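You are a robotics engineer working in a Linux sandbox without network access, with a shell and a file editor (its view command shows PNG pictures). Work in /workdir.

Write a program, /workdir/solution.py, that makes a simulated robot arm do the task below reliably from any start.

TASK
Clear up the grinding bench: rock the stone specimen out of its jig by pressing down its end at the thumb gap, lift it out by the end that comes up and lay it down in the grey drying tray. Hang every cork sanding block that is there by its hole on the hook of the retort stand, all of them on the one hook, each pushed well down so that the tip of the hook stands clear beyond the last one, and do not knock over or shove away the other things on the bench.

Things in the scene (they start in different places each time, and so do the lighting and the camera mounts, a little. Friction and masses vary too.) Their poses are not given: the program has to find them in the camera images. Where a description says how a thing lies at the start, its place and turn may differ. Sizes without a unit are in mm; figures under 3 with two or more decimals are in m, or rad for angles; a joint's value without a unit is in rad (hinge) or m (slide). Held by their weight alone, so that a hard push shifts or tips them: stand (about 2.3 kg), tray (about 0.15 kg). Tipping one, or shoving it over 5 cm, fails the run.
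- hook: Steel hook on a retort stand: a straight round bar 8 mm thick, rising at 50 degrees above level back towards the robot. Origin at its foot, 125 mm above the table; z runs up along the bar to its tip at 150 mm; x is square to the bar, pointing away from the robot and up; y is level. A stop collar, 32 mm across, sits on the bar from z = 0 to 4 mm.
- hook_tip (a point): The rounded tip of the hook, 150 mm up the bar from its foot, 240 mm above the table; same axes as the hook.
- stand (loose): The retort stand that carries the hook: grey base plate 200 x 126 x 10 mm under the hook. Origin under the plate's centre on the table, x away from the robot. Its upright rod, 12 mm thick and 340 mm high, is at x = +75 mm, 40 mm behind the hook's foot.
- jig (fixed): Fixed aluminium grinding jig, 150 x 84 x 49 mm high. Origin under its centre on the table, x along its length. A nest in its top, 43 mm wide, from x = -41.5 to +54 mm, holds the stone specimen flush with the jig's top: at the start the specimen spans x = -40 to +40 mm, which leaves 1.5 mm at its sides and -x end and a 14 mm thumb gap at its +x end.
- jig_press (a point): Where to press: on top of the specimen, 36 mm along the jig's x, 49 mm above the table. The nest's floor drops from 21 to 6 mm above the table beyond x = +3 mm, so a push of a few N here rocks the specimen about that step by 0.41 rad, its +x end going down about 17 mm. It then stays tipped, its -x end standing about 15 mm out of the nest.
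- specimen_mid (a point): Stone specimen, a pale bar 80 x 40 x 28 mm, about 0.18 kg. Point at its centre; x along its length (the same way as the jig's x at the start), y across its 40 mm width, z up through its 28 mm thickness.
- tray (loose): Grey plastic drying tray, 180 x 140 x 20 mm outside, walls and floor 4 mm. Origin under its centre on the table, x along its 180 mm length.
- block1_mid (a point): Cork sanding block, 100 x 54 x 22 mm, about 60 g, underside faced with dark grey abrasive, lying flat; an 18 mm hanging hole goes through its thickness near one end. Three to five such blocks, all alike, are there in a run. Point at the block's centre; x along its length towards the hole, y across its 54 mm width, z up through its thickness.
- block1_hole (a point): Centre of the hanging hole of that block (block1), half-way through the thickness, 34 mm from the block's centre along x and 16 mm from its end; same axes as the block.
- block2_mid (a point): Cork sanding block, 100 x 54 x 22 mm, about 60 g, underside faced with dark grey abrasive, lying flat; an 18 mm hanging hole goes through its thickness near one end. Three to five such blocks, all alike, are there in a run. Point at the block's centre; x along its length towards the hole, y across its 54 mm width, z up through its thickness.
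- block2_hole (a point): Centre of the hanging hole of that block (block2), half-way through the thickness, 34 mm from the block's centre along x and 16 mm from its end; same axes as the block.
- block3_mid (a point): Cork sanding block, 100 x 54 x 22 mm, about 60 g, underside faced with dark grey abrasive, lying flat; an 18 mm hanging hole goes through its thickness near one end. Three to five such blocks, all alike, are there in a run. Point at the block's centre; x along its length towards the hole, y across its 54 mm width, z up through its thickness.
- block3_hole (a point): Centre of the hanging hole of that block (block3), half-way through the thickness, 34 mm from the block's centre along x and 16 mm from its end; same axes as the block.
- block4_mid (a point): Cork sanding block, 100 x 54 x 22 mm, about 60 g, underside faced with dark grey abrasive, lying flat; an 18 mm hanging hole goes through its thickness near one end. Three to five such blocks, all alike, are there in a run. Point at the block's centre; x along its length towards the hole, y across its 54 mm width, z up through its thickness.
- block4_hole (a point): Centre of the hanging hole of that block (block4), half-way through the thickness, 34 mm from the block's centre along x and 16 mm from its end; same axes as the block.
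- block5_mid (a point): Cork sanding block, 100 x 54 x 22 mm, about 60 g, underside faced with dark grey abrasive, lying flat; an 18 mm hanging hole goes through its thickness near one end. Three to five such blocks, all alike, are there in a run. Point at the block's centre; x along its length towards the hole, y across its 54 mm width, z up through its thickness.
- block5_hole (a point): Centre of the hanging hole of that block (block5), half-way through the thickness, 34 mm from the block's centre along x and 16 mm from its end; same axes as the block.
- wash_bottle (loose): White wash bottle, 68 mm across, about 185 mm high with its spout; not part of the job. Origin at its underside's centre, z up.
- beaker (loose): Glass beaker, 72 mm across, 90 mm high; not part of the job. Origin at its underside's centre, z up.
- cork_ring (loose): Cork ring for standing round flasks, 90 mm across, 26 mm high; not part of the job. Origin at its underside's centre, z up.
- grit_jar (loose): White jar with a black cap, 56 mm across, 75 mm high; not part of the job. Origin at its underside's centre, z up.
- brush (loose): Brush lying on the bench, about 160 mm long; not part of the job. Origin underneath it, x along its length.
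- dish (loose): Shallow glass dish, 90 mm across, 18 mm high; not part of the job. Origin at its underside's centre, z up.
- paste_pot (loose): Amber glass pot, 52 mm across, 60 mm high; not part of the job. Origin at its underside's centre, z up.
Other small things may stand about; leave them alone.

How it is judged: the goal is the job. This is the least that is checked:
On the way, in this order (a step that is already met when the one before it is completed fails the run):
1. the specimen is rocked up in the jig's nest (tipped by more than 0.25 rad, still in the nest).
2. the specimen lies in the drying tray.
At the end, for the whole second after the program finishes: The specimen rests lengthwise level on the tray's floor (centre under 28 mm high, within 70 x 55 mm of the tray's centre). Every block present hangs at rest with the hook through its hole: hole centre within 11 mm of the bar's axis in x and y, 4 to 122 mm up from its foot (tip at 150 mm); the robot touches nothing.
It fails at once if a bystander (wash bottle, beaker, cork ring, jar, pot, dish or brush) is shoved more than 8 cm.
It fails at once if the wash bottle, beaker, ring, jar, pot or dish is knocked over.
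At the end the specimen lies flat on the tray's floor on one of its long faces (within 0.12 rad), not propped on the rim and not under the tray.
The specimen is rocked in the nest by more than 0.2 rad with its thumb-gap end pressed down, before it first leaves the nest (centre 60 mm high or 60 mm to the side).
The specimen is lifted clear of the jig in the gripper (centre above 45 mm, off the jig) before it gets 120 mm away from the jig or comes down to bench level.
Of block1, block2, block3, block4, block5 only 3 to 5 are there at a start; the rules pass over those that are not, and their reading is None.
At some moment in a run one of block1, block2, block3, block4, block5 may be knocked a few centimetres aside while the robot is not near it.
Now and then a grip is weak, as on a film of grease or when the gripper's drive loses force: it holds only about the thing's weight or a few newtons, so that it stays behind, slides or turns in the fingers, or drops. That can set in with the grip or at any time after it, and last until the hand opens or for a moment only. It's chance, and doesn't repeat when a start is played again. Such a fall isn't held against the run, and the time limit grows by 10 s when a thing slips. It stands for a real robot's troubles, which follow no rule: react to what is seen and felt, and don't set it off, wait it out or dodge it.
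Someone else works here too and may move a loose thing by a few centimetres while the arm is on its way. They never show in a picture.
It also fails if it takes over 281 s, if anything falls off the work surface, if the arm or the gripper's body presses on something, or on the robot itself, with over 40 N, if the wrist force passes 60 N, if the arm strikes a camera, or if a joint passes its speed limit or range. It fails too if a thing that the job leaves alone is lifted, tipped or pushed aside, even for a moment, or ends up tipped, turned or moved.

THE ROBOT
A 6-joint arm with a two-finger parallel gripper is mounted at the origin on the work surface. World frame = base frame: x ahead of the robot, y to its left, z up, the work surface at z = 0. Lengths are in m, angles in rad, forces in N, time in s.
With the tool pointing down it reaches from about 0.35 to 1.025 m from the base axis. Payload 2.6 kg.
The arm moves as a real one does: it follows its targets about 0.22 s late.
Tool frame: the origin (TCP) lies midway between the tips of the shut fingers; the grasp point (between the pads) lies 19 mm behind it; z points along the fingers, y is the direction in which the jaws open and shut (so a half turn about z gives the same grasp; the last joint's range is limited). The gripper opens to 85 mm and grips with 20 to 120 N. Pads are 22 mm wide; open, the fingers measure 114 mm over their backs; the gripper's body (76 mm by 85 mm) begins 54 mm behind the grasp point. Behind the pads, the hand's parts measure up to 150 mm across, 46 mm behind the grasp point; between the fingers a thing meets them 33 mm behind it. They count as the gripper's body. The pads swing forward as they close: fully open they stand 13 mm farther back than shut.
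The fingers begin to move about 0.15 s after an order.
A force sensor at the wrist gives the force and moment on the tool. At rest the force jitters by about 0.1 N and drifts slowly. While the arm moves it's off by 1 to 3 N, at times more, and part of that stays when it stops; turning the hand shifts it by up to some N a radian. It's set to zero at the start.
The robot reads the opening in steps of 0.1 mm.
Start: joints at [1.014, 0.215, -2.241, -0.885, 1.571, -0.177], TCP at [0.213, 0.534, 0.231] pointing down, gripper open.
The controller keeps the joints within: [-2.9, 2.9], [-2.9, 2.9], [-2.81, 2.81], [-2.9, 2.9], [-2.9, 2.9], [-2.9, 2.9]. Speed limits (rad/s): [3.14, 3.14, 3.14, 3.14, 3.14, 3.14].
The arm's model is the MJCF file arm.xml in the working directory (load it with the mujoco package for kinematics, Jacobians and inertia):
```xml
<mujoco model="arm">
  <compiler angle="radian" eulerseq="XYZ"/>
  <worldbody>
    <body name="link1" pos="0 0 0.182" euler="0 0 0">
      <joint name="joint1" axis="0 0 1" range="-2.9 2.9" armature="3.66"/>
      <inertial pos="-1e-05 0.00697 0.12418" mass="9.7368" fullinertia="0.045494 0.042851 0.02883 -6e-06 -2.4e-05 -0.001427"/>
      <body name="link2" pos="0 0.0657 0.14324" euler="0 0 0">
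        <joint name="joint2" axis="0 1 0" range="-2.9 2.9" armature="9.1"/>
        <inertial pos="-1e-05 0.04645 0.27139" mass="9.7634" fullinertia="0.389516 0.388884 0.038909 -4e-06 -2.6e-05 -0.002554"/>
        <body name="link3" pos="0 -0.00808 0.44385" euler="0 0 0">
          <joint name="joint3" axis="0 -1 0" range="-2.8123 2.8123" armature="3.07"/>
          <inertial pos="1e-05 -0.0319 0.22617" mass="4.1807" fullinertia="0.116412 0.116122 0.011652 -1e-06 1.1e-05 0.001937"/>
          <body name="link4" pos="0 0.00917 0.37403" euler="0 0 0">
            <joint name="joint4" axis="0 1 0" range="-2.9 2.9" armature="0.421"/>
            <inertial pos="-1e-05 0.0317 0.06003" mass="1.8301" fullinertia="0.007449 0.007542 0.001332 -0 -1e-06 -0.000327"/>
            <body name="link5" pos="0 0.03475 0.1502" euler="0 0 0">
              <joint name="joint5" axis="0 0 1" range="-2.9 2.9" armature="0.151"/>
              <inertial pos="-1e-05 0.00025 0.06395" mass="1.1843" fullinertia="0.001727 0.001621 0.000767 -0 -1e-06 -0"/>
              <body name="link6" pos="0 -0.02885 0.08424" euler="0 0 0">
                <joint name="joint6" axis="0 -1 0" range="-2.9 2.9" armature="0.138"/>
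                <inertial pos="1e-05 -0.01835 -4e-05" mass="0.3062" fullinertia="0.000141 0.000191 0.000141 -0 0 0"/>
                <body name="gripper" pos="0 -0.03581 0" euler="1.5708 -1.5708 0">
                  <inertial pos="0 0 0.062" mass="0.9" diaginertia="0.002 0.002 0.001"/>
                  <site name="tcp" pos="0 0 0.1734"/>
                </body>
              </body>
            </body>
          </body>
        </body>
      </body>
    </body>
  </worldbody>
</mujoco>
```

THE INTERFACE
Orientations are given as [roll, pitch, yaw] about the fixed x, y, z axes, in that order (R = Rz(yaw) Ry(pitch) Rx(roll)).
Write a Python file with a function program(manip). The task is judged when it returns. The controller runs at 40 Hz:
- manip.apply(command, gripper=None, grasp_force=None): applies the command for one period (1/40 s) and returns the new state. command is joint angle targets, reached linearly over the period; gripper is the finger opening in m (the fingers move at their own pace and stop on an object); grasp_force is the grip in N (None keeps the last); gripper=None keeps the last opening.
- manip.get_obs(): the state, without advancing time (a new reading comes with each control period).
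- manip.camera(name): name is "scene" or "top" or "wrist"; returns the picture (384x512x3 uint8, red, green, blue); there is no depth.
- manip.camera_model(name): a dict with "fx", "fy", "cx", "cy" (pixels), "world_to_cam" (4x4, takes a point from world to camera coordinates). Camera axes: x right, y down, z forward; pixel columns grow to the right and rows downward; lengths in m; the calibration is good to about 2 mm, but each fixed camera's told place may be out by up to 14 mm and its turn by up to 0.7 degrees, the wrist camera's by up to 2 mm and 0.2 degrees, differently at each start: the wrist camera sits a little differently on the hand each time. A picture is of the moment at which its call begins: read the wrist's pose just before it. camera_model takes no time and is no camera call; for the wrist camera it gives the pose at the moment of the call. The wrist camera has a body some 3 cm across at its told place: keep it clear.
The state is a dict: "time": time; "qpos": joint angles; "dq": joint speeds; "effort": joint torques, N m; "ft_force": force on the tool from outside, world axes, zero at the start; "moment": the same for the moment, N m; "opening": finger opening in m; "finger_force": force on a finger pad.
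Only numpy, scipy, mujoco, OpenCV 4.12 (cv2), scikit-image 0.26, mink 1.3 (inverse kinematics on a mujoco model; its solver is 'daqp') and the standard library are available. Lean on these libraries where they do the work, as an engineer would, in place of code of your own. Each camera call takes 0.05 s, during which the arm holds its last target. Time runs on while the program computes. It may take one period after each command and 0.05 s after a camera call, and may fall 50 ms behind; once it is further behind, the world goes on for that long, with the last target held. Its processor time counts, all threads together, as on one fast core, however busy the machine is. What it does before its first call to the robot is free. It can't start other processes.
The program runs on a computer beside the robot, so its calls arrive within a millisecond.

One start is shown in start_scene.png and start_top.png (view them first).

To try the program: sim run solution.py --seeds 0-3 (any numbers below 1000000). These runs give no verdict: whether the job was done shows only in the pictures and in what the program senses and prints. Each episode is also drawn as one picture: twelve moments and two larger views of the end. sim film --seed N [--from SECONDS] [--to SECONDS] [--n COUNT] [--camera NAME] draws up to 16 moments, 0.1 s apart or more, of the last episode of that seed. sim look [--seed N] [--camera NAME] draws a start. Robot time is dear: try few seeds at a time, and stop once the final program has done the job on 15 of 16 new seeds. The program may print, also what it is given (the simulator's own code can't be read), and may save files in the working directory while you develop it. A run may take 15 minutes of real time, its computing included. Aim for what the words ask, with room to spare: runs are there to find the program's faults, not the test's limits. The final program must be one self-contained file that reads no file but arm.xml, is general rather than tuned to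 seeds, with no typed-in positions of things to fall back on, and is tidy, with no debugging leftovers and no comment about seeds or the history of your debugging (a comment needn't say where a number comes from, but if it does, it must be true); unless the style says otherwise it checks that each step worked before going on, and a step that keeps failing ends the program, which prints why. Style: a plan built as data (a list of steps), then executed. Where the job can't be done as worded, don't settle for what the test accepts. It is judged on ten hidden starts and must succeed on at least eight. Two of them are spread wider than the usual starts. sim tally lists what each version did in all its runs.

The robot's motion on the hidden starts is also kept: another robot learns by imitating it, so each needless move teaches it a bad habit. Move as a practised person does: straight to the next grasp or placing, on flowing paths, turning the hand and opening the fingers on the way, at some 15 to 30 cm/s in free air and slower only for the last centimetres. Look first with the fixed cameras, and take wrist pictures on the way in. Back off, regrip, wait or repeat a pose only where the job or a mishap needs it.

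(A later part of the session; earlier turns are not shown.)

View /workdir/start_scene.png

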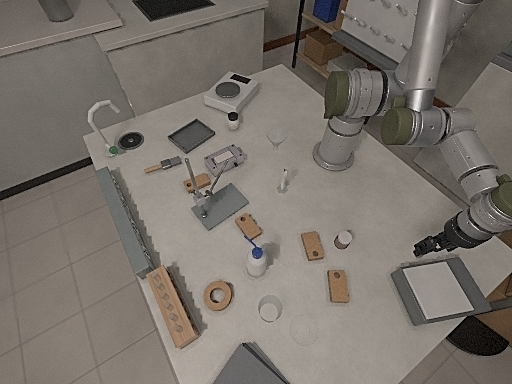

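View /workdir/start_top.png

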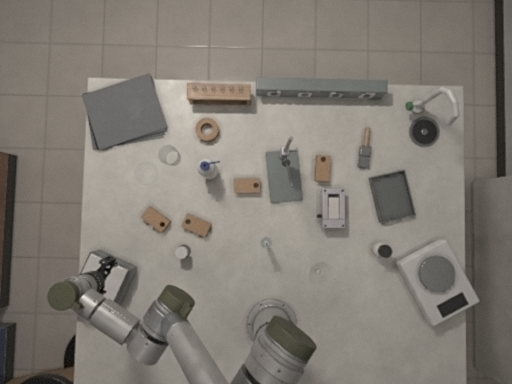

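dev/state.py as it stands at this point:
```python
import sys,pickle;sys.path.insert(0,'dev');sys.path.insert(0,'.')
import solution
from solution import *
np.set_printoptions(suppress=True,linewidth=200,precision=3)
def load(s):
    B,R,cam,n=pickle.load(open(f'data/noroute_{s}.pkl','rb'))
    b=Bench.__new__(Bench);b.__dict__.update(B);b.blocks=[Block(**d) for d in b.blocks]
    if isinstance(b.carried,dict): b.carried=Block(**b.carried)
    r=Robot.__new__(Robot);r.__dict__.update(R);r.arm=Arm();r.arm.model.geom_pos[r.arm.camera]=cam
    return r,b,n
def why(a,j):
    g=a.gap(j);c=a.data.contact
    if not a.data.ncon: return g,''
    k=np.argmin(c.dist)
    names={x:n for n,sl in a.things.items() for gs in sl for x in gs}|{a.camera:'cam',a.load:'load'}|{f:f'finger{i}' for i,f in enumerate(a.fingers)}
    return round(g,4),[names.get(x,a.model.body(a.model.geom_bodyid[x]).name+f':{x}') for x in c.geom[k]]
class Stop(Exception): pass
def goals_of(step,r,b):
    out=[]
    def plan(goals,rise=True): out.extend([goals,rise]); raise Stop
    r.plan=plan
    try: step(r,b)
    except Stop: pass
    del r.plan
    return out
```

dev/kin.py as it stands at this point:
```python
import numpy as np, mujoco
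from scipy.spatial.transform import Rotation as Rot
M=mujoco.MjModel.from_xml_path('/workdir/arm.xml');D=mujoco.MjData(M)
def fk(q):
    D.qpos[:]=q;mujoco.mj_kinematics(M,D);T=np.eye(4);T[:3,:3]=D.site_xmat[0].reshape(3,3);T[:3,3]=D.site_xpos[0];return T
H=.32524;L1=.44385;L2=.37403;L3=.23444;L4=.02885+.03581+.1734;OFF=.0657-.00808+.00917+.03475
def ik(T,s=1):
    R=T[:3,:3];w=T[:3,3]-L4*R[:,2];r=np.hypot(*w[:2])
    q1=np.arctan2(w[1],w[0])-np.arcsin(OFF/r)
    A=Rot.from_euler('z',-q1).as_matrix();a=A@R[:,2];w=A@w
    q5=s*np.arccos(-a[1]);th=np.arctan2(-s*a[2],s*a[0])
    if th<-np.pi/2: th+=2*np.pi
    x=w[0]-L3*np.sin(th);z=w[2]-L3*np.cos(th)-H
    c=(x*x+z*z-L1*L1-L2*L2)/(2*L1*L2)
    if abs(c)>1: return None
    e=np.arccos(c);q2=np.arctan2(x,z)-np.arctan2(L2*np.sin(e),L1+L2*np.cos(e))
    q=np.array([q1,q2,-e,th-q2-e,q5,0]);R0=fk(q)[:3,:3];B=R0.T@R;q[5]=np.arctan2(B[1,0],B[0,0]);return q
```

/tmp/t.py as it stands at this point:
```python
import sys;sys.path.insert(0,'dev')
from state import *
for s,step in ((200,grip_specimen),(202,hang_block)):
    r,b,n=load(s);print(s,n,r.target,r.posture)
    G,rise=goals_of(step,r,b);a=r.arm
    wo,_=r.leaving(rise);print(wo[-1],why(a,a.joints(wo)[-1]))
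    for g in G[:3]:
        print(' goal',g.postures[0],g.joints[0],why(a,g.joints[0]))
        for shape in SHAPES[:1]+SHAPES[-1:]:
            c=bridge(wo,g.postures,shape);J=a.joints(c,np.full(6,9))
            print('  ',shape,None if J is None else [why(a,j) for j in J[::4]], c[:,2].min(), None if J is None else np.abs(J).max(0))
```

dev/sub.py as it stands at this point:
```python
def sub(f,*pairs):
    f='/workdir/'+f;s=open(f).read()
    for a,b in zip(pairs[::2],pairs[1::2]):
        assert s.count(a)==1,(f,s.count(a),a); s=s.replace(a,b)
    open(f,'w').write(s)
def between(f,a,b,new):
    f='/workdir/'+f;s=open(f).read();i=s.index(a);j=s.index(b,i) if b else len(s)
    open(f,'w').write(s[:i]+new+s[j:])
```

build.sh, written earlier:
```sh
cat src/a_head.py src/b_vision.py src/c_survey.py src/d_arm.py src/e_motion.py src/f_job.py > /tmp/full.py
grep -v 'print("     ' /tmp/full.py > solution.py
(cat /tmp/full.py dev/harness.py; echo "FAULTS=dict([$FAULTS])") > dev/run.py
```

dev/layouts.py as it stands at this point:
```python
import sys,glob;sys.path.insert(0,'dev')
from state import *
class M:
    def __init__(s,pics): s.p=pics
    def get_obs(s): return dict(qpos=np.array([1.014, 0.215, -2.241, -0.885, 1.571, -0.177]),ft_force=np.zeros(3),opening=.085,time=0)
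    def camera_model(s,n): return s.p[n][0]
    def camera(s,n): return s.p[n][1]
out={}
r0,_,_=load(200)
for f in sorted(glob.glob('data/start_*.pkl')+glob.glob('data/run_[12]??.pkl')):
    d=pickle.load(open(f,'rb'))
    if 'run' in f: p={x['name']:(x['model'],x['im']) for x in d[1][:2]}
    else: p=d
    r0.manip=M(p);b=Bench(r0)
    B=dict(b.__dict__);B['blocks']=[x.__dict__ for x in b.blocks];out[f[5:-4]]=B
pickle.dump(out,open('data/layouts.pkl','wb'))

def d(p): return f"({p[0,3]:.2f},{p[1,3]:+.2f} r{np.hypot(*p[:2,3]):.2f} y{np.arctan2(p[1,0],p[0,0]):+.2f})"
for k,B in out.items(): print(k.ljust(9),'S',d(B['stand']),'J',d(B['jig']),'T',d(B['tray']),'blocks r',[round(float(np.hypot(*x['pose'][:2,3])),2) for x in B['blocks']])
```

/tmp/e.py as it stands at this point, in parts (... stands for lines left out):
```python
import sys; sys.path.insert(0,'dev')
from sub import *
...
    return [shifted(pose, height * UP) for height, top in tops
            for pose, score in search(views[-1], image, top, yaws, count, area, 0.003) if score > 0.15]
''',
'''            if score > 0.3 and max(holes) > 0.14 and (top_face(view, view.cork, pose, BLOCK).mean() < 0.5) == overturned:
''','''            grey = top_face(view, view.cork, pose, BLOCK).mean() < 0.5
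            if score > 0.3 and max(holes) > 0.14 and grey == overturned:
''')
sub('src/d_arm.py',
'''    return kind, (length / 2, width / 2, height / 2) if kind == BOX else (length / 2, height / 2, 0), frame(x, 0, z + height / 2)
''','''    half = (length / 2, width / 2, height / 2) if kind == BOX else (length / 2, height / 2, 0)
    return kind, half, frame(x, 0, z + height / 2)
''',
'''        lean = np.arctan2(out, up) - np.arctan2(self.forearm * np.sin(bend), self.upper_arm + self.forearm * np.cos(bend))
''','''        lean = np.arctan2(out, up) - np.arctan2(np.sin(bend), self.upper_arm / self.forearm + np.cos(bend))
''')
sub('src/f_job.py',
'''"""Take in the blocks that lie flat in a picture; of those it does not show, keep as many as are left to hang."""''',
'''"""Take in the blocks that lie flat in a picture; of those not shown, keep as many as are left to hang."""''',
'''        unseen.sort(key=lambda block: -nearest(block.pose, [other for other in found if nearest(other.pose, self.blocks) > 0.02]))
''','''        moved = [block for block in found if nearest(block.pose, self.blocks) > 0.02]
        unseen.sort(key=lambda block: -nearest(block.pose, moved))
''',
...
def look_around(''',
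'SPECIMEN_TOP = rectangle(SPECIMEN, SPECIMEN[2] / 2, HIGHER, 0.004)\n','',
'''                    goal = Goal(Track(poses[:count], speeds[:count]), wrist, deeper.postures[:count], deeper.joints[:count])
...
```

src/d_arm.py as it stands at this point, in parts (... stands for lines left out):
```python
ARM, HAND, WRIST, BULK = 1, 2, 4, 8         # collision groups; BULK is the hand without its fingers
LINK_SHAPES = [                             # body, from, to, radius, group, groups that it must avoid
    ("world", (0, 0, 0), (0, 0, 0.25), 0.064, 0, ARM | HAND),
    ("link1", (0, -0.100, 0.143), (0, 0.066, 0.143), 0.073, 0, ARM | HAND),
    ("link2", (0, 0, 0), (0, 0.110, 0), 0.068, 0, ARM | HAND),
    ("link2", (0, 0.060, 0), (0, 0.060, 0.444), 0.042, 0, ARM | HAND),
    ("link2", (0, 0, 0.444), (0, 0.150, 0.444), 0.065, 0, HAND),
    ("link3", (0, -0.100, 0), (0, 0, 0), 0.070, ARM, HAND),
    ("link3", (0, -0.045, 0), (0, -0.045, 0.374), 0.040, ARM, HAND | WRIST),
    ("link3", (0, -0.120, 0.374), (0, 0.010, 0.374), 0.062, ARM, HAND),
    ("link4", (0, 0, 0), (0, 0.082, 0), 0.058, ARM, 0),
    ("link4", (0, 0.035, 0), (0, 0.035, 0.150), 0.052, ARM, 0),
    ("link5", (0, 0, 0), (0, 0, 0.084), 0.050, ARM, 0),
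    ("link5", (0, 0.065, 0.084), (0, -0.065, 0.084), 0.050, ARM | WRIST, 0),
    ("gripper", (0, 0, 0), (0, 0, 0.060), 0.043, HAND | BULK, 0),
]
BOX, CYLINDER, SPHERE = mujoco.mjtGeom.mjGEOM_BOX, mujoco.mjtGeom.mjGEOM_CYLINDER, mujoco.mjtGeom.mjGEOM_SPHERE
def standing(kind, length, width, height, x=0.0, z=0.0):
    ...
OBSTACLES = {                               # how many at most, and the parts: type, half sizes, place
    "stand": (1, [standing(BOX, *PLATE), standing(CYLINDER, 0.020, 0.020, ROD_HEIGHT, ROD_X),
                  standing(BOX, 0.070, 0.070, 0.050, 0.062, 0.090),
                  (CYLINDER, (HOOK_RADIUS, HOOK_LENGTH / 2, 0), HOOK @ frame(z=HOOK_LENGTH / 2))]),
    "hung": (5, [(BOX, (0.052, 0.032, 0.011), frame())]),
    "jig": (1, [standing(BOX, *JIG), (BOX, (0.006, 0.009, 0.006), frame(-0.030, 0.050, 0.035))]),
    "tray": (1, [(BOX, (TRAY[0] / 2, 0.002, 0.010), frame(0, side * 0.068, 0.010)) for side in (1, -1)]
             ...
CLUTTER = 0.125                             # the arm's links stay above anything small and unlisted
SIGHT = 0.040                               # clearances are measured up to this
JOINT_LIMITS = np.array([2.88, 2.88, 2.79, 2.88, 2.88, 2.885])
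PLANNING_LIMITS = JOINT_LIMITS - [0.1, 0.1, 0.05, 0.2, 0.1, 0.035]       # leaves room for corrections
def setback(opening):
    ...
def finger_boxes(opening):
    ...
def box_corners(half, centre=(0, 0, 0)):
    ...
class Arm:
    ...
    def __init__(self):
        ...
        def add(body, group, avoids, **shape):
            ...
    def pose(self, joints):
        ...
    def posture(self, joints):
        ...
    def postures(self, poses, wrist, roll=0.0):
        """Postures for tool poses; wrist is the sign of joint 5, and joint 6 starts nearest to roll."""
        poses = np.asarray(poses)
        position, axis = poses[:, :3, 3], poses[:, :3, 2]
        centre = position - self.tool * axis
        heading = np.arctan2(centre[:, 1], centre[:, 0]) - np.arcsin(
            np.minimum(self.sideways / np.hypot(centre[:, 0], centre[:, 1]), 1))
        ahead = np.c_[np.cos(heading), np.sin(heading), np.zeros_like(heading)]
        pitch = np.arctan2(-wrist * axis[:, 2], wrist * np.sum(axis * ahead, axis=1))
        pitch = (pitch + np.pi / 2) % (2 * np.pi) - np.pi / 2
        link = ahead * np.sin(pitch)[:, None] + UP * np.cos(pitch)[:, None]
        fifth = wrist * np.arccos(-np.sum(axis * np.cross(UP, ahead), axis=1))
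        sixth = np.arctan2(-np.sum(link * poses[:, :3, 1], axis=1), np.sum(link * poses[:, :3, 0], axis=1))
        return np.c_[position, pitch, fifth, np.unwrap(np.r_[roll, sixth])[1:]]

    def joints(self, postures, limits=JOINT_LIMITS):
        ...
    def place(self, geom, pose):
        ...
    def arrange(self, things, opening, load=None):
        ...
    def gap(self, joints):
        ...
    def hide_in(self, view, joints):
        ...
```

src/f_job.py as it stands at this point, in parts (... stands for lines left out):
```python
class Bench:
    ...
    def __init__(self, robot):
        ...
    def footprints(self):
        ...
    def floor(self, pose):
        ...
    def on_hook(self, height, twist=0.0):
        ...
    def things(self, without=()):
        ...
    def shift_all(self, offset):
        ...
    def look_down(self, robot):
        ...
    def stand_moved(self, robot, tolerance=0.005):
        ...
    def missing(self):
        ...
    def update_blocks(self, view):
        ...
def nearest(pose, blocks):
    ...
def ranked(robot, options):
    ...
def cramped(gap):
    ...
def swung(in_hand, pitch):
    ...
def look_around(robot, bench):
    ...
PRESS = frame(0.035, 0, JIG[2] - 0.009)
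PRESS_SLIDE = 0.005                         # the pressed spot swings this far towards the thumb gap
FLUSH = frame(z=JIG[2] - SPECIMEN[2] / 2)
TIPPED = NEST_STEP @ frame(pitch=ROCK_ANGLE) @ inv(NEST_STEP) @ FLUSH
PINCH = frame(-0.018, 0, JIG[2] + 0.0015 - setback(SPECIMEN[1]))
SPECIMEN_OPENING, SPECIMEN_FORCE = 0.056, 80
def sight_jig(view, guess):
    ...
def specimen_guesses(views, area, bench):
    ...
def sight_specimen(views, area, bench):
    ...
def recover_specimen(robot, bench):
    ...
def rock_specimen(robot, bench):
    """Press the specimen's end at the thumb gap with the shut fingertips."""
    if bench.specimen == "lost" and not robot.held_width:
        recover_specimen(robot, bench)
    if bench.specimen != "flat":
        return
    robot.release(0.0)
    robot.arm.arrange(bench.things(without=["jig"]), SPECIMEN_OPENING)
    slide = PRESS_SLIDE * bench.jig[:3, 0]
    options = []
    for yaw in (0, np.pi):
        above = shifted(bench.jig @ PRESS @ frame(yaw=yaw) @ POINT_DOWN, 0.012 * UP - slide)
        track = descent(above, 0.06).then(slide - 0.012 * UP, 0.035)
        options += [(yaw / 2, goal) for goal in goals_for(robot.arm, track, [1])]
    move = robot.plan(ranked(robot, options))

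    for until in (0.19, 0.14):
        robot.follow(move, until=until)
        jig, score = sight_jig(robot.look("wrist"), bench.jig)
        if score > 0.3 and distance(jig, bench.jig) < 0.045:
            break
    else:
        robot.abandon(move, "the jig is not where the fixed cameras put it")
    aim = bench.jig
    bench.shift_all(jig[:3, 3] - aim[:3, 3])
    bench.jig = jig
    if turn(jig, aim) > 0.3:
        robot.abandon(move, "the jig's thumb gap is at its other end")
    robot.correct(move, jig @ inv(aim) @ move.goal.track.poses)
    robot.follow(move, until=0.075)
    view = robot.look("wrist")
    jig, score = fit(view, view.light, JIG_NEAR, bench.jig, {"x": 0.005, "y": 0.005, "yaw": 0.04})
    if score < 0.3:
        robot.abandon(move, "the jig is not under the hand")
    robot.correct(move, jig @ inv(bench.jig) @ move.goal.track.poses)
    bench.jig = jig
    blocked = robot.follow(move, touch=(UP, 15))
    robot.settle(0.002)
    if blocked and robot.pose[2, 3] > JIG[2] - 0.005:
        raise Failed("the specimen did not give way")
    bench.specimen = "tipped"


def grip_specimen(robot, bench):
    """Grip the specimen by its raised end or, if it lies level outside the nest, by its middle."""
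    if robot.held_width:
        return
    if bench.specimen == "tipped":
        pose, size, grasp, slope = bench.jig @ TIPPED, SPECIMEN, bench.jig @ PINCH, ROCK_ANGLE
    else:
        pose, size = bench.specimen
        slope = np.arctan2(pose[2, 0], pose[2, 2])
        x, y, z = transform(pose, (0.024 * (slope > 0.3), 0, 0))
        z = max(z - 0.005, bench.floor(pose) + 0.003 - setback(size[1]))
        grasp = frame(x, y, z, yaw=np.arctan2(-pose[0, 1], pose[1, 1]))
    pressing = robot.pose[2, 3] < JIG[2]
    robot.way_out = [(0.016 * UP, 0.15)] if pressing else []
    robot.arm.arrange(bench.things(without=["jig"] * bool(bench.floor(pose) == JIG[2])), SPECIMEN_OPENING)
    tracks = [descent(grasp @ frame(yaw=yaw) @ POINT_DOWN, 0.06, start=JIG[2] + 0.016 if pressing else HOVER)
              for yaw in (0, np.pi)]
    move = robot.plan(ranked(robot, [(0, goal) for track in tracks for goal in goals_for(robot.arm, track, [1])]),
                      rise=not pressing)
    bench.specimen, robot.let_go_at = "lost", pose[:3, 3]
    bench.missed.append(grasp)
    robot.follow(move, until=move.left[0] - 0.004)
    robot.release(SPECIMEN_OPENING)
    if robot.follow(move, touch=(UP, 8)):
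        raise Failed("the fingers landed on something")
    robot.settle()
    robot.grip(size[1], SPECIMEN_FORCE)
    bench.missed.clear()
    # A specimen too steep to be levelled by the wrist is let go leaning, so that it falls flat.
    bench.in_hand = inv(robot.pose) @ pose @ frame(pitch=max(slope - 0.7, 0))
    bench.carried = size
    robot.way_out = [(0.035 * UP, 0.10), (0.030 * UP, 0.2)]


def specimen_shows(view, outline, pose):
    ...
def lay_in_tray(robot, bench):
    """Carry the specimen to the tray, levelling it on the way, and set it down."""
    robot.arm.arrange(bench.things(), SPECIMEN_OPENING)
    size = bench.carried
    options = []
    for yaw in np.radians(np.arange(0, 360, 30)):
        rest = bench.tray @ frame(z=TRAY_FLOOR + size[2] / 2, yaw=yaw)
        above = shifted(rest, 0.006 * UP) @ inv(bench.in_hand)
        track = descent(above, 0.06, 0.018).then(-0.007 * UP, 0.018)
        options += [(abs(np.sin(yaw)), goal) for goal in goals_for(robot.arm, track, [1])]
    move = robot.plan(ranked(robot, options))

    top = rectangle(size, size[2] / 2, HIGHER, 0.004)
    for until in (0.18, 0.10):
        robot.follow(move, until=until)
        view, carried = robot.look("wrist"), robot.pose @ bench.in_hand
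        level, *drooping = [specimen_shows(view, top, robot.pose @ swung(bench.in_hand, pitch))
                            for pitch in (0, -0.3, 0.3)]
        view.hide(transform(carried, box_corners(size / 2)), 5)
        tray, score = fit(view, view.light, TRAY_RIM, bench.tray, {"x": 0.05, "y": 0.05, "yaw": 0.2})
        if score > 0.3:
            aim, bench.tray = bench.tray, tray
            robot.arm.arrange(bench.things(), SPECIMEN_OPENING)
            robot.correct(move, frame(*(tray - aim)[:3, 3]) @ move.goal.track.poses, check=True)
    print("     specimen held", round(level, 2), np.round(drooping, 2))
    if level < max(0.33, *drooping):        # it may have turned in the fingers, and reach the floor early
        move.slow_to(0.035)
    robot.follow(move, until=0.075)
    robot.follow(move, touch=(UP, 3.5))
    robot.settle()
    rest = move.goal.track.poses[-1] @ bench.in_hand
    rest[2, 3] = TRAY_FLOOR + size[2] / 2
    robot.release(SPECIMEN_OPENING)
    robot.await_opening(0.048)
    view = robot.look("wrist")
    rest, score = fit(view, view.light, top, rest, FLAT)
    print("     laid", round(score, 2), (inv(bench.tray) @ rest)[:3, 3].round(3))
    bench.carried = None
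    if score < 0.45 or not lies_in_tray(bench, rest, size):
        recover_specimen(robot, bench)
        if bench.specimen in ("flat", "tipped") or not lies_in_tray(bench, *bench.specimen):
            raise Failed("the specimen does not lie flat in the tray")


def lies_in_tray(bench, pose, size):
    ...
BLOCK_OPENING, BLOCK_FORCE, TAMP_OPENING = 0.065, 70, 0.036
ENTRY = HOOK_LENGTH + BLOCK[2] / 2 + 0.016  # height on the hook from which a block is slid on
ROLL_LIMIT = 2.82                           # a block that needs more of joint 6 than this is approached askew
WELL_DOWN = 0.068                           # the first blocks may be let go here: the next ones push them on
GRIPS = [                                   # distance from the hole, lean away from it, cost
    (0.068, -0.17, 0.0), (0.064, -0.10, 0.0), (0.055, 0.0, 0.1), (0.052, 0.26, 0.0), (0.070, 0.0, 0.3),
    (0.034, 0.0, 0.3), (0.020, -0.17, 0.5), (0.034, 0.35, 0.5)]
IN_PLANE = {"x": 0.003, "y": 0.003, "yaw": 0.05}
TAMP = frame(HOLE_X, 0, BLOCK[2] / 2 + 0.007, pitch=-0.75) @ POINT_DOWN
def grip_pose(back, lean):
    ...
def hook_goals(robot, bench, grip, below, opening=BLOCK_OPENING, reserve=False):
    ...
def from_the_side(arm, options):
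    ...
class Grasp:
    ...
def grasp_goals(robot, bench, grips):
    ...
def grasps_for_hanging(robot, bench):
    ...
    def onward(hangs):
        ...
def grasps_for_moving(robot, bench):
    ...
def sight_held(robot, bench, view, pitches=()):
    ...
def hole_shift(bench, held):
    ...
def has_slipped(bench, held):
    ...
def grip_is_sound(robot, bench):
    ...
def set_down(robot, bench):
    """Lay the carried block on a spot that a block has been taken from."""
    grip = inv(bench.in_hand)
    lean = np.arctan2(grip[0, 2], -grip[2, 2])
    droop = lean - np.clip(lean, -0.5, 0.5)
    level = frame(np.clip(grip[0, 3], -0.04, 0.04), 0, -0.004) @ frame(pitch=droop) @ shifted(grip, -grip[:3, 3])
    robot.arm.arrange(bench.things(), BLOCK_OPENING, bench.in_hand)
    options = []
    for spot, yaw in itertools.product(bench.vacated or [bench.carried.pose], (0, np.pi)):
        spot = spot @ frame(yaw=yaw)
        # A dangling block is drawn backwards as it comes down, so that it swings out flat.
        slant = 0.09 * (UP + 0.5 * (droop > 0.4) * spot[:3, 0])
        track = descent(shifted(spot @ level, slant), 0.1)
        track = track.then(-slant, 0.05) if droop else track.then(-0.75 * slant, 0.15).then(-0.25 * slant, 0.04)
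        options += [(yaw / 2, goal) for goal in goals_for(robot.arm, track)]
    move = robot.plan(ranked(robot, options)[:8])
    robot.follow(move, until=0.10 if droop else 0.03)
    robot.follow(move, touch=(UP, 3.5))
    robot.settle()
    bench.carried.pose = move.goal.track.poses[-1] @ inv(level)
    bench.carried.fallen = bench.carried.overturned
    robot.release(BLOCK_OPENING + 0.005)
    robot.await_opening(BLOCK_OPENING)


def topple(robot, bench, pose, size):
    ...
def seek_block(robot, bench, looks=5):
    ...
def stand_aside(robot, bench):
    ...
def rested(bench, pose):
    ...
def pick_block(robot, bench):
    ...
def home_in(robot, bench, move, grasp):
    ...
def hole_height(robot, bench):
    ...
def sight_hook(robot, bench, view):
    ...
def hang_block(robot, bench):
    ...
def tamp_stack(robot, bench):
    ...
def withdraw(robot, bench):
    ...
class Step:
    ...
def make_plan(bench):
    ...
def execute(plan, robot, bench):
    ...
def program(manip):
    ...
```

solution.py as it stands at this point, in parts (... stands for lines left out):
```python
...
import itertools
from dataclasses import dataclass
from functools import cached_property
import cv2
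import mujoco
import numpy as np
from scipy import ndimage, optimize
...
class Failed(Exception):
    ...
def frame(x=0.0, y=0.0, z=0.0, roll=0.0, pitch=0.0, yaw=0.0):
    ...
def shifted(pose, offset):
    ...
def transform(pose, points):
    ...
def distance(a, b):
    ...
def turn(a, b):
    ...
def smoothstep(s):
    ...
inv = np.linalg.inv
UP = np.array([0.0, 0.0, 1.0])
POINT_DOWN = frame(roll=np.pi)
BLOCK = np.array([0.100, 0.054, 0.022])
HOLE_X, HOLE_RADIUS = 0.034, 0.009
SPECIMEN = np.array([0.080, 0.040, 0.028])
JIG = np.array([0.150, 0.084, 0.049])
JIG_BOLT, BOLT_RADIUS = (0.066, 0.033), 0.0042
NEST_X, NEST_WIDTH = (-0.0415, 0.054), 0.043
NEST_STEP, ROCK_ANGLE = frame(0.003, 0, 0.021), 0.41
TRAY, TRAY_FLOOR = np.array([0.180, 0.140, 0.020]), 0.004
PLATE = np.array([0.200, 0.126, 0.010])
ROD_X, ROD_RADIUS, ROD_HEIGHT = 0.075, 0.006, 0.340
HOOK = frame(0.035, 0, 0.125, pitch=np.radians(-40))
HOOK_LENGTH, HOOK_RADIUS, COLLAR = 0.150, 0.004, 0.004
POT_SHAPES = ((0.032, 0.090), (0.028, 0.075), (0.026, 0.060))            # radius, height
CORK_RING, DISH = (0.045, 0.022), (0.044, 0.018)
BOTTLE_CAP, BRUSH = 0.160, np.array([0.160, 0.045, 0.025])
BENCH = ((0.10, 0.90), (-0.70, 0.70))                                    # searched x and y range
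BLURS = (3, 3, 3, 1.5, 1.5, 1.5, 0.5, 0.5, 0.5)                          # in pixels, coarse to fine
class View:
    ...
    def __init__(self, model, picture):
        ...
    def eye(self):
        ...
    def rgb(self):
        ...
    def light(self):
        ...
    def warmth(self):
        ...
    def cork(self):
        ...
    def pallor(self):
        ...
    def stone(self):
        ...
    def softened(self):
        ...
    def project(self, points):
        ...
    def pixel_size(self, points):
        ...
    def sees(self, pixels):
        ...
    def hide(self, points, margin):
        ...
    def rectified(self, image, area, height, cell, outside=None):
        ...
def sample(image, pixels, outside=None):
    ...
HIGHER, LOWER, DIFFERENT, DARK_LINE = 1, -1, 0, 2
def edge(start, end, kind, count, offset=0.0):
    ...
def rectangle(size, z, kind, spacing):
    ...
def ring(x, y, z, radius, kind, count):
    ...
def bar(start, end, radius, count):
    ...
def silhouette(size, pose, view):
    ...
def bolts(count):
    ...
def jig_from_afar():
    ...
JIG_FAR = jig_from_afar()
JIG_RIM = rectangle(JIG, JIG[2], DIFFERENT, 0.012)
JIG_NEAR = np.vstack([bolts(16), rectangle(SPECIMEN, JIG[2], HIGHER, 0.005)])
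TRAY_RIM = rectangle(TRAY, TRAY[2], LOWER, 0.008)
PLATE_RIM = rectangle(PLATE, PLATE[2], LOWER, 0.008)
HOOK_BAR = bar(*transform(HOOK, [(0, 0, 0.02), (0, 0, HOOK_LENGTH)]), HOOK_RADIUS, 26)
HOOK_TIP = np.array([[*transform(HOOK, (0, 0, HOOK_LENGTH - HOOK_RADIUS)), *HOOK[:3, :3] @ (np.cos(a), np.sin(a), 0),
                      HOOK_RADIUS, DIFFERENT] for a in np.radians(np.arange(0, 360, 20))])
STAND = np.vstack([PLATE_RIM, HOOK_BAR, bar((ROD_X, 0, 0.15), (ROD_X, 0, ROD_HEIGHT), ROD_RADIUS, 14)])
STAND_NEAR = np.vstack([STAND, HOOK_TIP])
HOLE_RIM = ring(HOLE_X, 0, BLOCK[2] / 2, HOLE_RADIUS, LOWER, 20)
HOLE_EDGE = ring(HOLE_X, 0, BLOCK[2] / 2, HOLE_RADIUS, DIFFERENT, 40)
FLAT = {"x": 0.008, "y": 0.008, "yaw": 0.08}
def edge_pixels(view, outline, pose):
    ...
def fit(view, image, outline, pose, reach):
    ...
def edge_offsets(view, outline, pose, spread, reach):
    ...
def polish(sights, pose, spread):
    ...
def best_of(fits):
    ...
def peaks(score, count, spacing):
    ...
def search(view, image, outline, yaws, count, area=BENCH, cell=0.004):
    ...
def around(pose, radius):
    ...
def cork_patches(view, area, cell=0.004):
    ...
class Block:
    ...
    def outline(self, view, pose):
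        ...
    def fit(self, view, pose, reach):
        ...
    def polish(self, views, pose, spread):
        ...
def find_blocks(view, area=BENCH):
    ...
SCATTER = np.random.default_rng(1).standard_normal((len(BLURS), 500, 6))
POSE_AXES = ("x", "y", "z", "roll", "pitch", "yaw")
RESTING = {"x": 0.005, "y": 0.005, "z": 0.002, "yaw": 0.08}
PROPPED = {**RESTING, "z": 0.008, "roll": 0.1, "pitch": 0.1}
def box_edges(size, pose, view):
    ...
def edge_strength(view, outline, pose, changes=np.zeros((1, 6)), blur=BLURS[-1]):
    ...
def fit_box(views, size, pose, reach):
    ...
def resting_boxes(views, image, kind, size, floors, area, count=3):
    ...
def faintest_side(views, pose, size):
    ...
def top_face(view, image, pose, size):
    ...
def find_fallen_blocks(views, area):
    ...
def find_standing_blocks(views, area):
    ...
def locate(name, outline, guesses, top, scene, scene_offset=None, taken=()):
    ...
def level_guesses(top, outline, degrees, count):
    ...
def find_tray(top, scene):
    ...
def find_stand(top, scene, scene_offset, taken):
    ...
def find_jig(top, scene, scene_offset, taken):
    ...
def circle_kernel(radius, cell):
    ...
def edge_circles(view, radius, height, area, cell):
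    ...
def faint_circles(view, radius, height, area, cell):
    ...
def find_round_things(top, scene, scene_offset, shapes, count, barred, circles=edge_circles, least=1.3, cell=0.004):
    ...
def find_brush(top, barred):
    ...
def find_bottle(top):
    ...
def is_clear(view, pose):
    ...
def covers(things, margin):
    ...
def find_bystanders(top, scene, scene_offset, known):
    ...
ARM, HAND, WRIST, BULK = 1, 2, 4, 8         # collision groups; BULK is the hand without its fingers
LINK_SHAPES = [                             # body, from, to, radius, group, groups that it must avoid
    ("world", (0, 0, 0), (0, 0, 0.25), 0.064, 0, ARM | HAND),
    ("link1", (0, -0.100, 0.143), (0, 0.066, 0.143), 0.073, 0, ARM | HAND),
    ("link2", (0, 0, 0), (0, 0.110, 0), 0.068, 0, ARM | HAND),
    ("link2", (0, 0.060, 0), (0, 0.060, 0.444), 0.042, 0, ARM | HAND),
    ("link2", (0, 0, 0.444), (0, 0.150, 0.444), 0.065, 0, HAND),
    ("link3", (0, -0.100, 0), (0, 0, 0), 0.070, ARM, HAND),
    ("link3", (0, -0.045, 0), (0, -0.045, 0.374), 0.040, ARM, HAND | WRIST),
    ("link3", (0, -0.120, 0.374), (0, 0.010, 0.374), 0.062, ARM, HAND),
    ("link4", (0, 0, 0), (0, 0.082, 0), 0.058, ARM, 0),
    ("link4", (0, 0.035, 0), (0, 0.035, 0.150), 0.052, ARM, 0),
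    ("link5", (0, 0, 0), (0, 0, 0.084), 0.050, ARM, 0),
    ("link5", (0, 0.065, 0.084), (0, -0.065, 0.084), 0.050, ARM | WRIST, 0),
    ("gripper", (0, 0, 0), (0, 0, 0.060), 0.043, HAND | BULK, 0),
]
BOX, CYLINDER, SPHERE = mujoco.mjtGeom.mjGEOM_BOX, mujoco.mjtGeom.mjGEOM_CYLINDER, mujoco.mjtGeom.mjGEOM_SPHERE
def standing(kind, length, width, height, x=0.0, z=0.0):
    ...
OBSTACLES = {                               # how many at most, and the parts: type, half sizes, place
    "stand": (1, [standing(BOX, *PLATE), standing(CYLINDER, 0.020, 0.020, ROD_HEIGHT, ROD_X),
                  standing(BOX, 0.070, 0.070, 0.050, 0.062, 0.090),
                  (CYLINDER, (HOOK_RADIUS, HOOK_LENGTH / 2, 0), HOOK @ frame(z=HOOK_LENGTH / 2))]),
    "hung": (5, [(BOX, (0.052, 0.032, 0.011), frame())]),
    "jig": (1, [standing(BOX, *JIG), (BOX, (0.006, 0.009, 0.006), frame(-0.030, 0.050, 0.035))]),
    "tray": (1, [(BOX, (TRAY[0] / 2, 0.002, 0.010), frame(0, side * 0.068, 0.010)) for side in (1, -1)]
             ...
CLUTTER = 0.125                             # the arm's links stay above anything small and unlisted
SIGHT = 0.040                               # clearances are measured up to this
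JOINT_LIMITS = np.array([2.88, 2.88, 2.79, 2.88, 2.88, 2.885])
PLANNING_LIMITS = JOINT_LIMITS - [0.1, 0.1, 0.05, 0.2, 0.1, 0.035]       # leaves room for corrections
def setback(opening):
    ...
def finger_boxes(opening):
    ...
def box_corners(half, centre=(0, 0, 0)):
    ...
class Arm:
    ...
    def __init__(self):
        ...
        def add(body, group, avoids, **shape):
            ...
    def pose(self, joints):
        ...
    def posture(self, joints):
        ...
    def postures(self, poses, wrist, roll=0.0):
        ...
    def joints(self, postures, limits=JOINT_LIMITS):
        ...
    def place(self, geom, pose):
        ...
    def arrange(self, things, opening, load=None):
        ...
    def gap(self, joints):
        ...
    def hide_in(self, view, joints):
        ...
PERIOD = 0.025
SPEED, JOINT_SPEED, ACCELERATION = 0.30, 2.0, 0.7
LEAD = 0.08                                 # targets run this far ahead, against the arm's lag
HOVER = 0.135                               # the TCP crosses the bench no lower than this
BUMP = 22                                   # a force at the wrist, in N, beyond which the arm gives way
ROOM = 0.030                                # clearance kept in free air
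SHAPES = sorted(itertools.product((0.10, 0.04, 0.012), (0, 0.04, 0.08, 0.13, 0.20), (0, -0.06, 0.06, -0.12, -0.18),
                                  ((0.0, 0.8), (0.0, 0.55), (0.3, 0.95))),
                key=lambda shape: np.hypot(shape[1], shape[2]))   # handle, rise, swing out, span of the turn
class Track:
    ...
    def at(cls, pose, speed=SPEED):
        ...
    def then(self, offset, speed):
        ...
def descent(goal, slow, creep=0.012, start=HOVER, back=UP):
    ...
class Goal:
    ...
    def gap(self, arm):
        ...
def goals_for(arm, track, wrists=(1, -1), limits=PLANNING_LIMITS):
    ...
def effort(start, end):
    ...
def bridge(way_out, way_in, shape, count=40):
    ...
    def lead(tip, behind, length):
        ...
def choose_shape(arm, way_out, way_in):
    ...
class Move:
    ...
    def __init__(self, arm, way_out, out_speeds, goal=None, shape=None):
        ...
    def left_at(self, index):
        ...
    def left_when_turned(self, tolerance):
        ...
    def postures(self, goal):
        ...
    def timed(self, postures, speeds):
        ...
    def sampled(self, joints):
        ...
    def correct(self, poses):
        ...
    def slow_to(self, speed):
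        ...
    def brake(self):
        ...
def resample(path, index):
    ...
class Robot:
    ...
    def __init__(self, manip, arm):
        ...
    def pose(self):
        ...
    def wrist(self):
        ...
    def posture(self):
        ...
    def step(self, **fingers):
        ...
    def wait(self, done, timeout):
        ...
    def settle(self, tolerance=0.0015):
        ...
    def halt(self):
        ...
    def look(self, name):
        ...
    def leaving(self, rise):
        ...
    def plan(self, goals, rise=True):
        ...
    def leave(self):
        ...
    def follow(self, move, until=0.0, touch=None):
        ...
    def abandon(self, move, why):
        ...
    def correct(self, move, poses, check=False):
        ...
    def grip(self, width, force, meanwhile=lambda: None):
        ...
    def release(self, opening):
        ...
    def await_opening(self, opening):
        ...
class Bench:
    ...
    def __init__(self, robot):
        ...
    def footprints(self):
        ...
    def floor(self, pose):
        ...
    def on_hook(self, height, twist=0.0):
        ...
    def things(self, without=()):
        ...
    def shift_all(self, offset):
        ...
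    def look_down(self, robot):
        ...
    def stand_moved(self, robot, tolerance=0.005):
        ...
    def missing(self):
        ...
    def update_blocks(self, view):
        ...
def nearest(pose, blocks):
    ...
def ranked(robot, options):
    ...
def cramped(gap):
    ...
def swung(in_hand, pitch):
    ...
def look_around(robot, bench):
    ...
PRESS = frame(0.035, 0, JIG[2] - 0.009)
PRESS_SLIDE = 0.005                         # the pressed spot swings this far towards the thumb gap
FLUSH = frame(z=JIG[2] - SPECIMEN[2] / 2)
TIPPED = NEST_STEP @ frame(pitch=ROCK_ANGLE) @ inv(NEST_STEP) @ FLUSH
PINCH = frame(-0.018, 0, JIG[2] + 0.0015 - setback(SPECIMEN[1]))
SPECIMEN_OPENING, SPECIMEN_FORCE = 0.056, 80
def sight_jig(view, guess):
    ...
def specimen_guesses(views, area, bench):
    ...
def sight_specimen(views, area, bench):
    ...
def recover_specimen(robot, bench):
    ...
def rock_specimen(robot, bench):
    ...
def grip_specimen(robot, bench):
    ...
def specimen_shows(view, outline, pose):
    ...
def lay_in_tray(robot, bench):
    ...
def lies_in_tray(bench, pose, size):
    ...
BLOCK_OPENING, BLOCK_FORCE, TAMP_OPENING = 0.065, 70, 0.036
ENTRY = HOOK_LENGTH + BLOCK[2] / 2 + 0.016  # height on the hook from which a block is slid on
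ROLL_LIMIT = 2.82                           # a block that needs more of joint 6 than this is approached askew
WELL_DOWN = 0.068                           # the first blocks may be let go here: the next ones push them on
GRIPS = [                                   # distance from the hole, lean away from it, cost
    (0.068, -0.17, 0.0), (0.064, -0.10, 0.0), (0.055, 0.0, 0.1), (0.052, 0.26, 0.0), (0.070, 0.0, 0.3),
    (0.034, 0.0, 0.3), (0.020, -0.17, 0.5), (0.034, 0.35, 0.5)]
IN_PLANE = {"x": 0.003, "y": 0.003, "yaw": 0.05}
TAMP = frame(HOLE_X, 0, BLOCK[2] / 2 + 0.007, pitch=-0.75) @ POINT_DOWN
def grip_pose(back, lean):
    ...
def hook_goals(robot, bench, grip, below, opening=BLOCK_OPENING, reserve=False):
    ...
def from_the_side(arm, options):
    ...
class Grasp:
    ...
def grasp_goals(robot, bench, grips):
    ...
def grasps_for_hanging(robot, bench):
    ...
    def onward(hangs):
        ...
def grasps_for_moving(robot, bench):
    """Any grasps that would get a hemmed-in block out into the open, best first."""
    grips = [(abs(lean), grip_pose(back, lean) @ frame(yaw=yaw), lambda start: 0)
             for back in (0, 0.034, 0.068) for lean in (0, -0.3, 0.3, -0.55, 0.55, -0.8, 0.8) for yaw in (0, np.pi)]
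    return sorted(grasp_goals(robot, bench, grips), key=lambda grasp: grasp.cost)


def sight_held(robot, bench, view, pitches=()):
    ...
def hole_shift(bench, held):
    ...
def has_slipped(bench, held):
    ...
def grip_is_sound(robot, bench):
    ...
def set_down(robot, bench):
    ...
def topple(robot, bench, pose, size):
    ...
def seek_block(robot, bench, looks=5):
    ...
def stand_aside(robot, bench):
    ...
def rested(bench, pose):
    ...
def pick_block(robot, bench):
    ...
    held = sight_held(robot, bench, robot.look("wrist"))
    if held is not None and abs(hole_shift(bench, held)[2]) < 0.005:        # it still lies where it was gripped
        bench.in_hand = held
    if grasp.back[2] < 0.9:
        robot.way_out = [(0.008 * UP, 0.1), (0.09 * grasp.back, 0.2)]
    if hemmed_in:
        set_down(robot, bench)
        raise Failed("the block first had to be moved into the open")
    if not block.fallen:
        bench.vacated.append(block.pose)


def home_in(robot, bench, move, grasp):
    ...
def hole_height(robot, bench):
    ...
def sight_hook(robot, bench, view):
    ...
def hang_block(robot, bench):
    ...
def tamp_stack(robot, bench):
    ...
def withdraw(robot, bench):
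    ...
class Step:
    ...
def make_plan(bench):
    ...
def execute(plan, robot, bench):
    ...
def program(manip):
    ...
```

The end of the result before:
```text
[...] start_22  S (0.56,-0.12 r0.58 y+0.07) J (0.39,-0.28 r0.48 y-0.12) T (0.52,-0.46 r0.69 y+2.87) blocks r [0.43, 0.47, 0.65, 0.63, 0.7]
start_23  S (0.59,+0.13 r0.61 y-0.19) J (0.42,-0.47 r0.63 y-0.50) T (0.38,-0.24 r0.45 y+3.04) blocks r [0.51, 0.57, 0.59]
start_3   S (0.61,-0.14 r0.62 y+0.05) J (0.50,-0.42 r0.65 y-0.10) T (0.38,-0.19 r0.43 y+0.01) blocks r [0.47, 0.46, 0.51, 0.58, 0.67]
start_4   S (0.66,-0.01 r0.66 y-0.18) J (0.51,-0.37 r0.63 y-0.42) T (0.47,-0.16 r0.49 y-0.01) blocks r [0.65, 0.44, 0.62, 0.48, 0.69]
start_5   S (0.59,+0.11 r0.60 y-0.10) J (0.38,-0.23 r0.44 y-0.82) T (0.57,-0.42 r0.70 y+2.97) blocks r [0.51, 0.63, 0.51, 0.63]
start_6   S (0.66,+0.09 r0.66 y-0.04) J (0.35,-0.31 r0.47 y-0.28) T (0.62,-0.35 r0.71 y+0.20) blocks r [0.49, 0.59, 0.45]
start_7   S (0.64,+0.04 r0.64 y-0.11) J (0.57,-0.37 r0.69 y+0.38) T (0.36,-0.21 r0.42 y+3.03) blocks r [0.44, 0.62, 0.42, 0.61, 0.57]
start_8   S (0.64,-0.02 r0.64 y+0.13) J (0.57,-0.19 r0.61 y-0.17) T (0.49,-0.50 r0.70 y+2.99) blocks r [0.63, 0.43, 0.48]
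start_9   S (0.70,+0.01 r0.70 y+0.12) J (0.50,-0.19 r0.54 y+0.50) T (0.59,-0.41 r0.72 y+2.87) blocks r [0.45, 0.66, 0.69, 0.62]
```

```bash
cd /workdir && cat > dev/kin.py <<'EOF'
import sys,time,io,contextlib,copy;sys.path.insert(0,'dev')
from state import *
S=solution
L=pickle.load(open('data/layouts.pkl','rb'));cam=pickle.load(open('data/noroute_200.pkl','rb'))[2]
ARMM=Arm()
class Man:
    def __init__(s): s.q=np.array([1.014, 0.215, -2.241, -0.885, 1.571, -0.177]);s.t=0;s.o=.085;s.f=0;s.Q=[]
    def get_obs(s): return dict(qpos=s.q,dq=np.zeros(6),time=s.t,ft_force=np.zeros(3),opening=s.o,finger_force=s.f)
    def apply(s,q,gripper=None,grasp_force=None):
        s.q=np.array(q);s.t+=.025;s.Q.append(s.q)
        if grasp_force: s.o,s.f=(.04 if grasp_force==80 else .052),grasp_force
        elif gripper is not None: s.o,s.f=gripper,0
        return s.get_obs()
    def camera_model(s,n):
        return dict(world_to_cam=inv(ARMM.pose(s.q)@frame(*(cam-ARMM.tcp))))
class V:
    light=None
    def hide(s,*a): pass
CUR=[None]
Robot.look=lambda s,n:V()
S.fit=lambda v,i,o,p,r:(p,.6)
S.sight_jig=lambda v,g:(g,.6)
S.specimen_shows=lambda *a:.6
S.find_blocks=lambda *a:[Block(b.pose) for b in CUR[0].blocks]
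Block.polish=lambda s,v,p,sp:p
Block.fit=lambda s,v,p,sp:(p,.6)
RNG=np.random.default_rng(0)
def held(r,b,v,p=()):
    if getattr(b,'_n',None) is not b.carried:
        b._n=b.carried;return b.in_hand@frame(*RNG.normal(0,.0008,2),yaw=RNG.normal(0,.01))
    return b.in_hand
S.sight_held=held
def hook(r,b,v): b.hook_seen=True;return b.stand
S.sight_hook=hook
Bench.stand_moved=lambda *a:False
Bench.look_down=lambda *a:V()
Bench.update_blocks=lambda *a:None
def rect(p,size): return transform(p,[(x*size[0]/2,y*size[1]/2,0) for x,y in((1,1),(1,-1),(-1,-1),(-1,1))])[:,:2].astype('f4')
SZ=dict(bottle=(.06,.06),brush=BRUSH,ring=(.08,.08),dish=(.08,.08),beaker=(.064,.064),jar=(.05,.05))
def layout(i):
    names=list(L);B=copy.deepcopy(L[names[i%len(names)]]);b=Bench.__new__(Bench);b.__dict__.update(B);b.blocks=[Block(**d) for d in b.blocks]
    if i<len(names): return b,names[i]
    g=np.random.default_rng(i);placed=[(p,SZ[k]) for k,v in b.bystanders.items() for p in v]
    def put(p,size,dyaw,s,rmin=.41):
        for k in range(500):
            q=shifted(p,np.r_[g.normal(0,s*(1+k/100),2),0])@frame(yaw=g.uniform(-dyaw,dyaw))
            if rmin<np.hypot(*q[:2,3])<.76 and q[0,3]>.2 and all(cv2.intersectConvexConvex(rect(q,np.array(size[:2])+.05),rect(o,z))[0]<=0 for o,z in placed): break
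        placed.append((q,size));return q
    b.stand=put(b.stand,PLATE,.25,.035,.5);b.jig=put(b.jig,JIG,.6,.04);b.tray=put(b.tray,TRAY,.5,.04)
    for x in b.blocks: x.pose=put(x.pose,BLOCK,3.14,.04)
    return b,f'j{i}'
def run(i):
    b,name=layout(i);CUR[0]=b;m=Man();r=Robot(m,ARMM);o=io.StringIO();t=time.process_time()
    with contextlib.redirect_stdout(o): execute(make_plan(b),r,b)
    lines=o.getvalue().splitlines();Q=np.array(m.Q)
    return name,lines,m.t,time.process_time()-t,Q,b
if __name__=='__main__':
    bad=0;reg=0;T=[];F=0
    ids=range(int(sys.argv[1]),int(sys.argv[2])) if sys.argv[1]!='l' else map(int,sys.argv[2:])
    for i in ids:
        name,lines,t,c,Q,b=run(i);ok=lines[-1].startswith('Done');bad+=not ok;reg+=sum('open' in l for l in lines);T.append(t);f=int(np.abs(np.diff(np.sign(Q[:,4]))).sum()/2);F+=f
        msg=sorted({l.split(', ',1)[-1] for l in lines[:-1] if 'into the open' not in l})
        if msg or not ok or c>6 or (np.abs(Q).max(0)>[2.89,2.89,2.8,2.89,2.89,2.893]).any(): print(i,name,'OK' if ok else 'FAIL',round(t),round(c,1),msg,np.abs(Q).max(0),flush=True)
    print('failed',bad,'of',len(T),'regrips',reg,'flips',F,'mean time',np.mean(T))
EOF
export OMP_NUM_THREADS=1 OPENBLAS_NUM_THREADS=1; time python dev/kin.py 0 120
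```

```text
4 run_104 FAIL 4 0.0 ['grip the specimen: there is no clear route'] [1.014 0.778 2.717 1.804 1.571 0.236]
10 run_200 FAIL 4 0.0 ['grip the specimen: there is no clear route'] [1.014 0.807 2.721 1.894 1.571 0.789]
25 start_20 FAIL 4 0.0 ['grip the specimen: there is no clear route'] [1.014 0.778 2.748 1.803 1.571 0.536]
41 j41 FAIL 24 4.8 ['hang block 2: there is no clear route'] [1.014 1.228 2.736 2.653 1.833 2.842]
46 j46 FAIL 4 0.0 ['grip the specimen: there is no clear route'] [1.014 0.794 2.756 1.858 1.571 1.052]
51 j51 FAIL 21 3.1 ['hang block 2: there is no clear route'] [1.014 1.164 2.692 2.599 1.807 2.764]
61 j61 FAIL 4 0.0 ['grip the specimen: there is no clear route'] [1.014 0.809 2.746 1.9   1.571 1.242]
65 j65 FAIL 21 3.1 ['hang block 2: there is no clear route'] [1.014 1.244 2.758 2.7   2.207 2.777]
78 j78 FAIL 4 0.0 ['grip the specimen: there is no clear route'] [1.014 0.78  2.715 1.811 1.571 0.313]
82 j82 FAIL 4 0.0 ['grip the specimen: there is no clear route'] [1.014 0.798 2.732 1.868 1.571 0.896]
97 j97 FAIL 4 0.0 ['grip the specimen: there is no clear route'] [1.014 0.806 2.737 1.89  1.571 0.963]
103 j103 FAIL 4 0.0 ['grip the specimen: there is no clear route'] [1.014 0.779 2.752 1.808 1.571 0.267]
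118 j118 FAIL 4 0.0 ['grip the specimen: there is no clear route'] [1.014 0.795 2.756 1.86  1.571 0.693]
failed 13 of 120 regrips 23 flips 215 mean time 38.45645833333215

real	2m43.935s
user	2m43.638s
sys	0m0.088s
```

```bash
cd /workdir && export OMP_NUM_THREADS=1 OPENBLAS_NUM_THREADS=1; cat > /tmp/t.py <<'EOF'
import sys;sys.path.insert(0,'dev')
from state import *
a=Arm();a.arrange({},.056)
for r in (.36,.38,.39,.40,.41,.42,.43,.45):
    o=[]
    for z in (0,.05,.115,.2):
        j=a.joints(a.postures([frame(r,0,z)@POINT_DOWN],1),np.full(6,9));o.append((j[0,2].round(3),why(a,j[0])[0]) if j is not None else None)
    print(r,[(float(x),float(y)) for x,y in o],why(a,j[0]))
EOF
python /tmp/t.py
```

```text
0.36 [(-2.84, -0.015), (-2.911, -0.0181), (-2.919, -0.0205), (-2.791, 0.0234)] (np.float64(0.0234), ['link1:43', 'link3:49'])
0.38 [(-2.792, 0.0058), (-2.852, 0.0018), (-2.858, -0.0003), (-2.749, 0.0386)] (np.float64(0.0386), ['link1:43', 'link3:49'])
0.39 [(-2.768, 0.0161), (-2.823, 0.0118), (-2.829, 0.0099), (-2.728, 0.04)] (0.04, ['link1:43', 'link3:49'])
0.4 [(-2.743, 0.0265), (-2.795, 0.0219), (-2.8, 0.02), (-2.705, 0.04)] (0.04, ['link1:43', 'link3:49'])
0.41 [(-2.719, 0.0368), (-2.767, 0.0319), (-2.772, 0.0302), (-2.683, 0.04)] (0.04, ['link1:43', 'link3:49'])
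0.42 [(-2.694, 0.04), (-2.74, 0.04), (-2.744, 0.04), (-2.66, 0.04)] (0.04, ['link1:43', 'link3:49'])
0.43 [(-2.669, 0.04), (-2.712, 0.04), (-2.717, 0.04), (-2.636, 0.04)] (0.04, '')
0.45 [(-2.619, 0.04), (-2.658, 0.04), (-2.662, 0.04), (-2.589, 0.04)] (0.04, '')
```

```bash
cd /workdir && cat > /tmp/e.py <<'EOF'
import sys; sys.path.insert(0,'dev')
from sub import *
sub('src/d_arm.py','''        pitch = np.arctan2(-wrist * axis[:, 2], wrist * np.sum(axis * ahead, axis=1))
        pitch = (pitch + np.pi / 2) % (2 * np.pi) - np.pi / 2
''','''        pitch = np.pi - wrist * np.pi / 2 - np.arctan2(np.sum(axis * ahead, axis=1), -axis[:, 2])
''')
sub('src/f_job.py','''        track = descent(above, 0.06).then(slide - 0.012 * UP, 0.035)
        options += [(yaw / 2, goal) for goal in goals_for(robot.arm, track, [1])]
''','''        track = descent(above, 0.06).then(slide - 0.012 * UP, 0.035)
        pinch = Track.at(bench.jig @ PINCH @ frame(yaw=yaw) @ POINT_DOWN)
        wrists = {goal.wrist for goal in goals_for(robot.arm, pinch)}
        options += [(yaw / 2, goal) for goal in goals_for(robot.arm, track, wrists)]
''',
'''    pressing = robot.pose[2, 3] < JIG[2]
    robot.way_out = [(0.016 * UP, 0.15)] if pressing else []
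    robot.arm.arrange(bench.things(without=["jig"] * bool(bench.floor(pose) == JIG[2])), SPECIMEN_OPENING)
    tracks = [descent(grasp @ frame(yaw=yaw) @ POINT_DOWN, 0.06, start=JIG[2] + 0.016 if pressing else HOVER)
              for yaw in (0, np.pi)]
    move = robot.plan(ranked(robot, [(0, goal) for track in tracks for goal in goals_for(robot.arm, track, [1])]),
                      rise=not pressing)
''','''    robot.arm.arrange(bench.things(without=["jig"] * bool(bench.floor(pose) == JIG[2])), SPECIMEN_OPENING)
    tools, hops = [grasp @ frame(yaw=yaw) @ POINT_DOWN for yaw in (0, np.pi)], []
    if robot.pose[2, 3] < JIG[2]:           # still pressing: a low hop along the specimen will do
        robot.way_out = [(0.016 * UP, 0.15)]
        track = descent(min(tools, key=lambda tool: turn(tool, robot.pose)), 0.06, start=JIG[2] + 0.016)
        hops = [goal for goal in goals_for(robot.arm, track, [robot.wrist], JOINT_LIMITS - 0.005)
                if effort(robot.posture, goal.postures[0]) < 1]
    from_above = [(0, goal) for tool in tools for goal in goals_for(robot.arm, descent(tool, 0.06))]
    move = robot.plan(hops or ranked(robot, from_above), rise=not hops)
''',
'''options += [(abs(np.sin(yaw)), goal) for goal in goals_for(robot.arm, track, [1])]''',
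'''options += [(abs(np.sin(yaw)) + 2 * (goal.wrist < 0), goal) for goal in goals_for(robot.arm, track)]''',
'goal) for goal in goals_for(robot.arm, track, [1])]\n    robot.follow(robot.plan(ranked(robot, options)), touch=(UP, 6))','goal) for goal in goals_for(robot.arm, track)]\n    robot.follow(robot.plan(ranked(robot, options)), touch=(UP, 6))')
EOF
python /tmp/e.py; sh dev/build.sh; export OMP_NUM_THREADS=1 OPENBLAS_NUM_THREADS=1; cat > /tmp/t.py <<'EOF'
import sys;sys.path.insert(0,'dev')
from state import *
a=Arm();g=np.random.default_rng(0);m=0;n=0
for i in range(2000):
    P=frame(g.uniform(.4,.7),g.uniform(-.3,.3),g.uniform(0,.3),*g.uniform(-1,1,2),g.uniform(-3,3))@POINT_DOWN
    for w in (1,-1):
        j=a.joints(a.postures([P],w))
        if j is not None: m=max(m,np.abs(a.pose(j[0])-P).max());n+=w<0
print(m,n)
EOF
python /tmp/t.py; python dev/kin.py 0 120
```

```text
5.194094510472397e-06 706
24 start_2 FAIL 22 6.8 ['hang block 2: there is no clear route'] [1.014 1.195 2.755 2.614 1.918 2.773]
failed 1 of 120 regrips 27 flips 252 mean time 41.875208333332026
```

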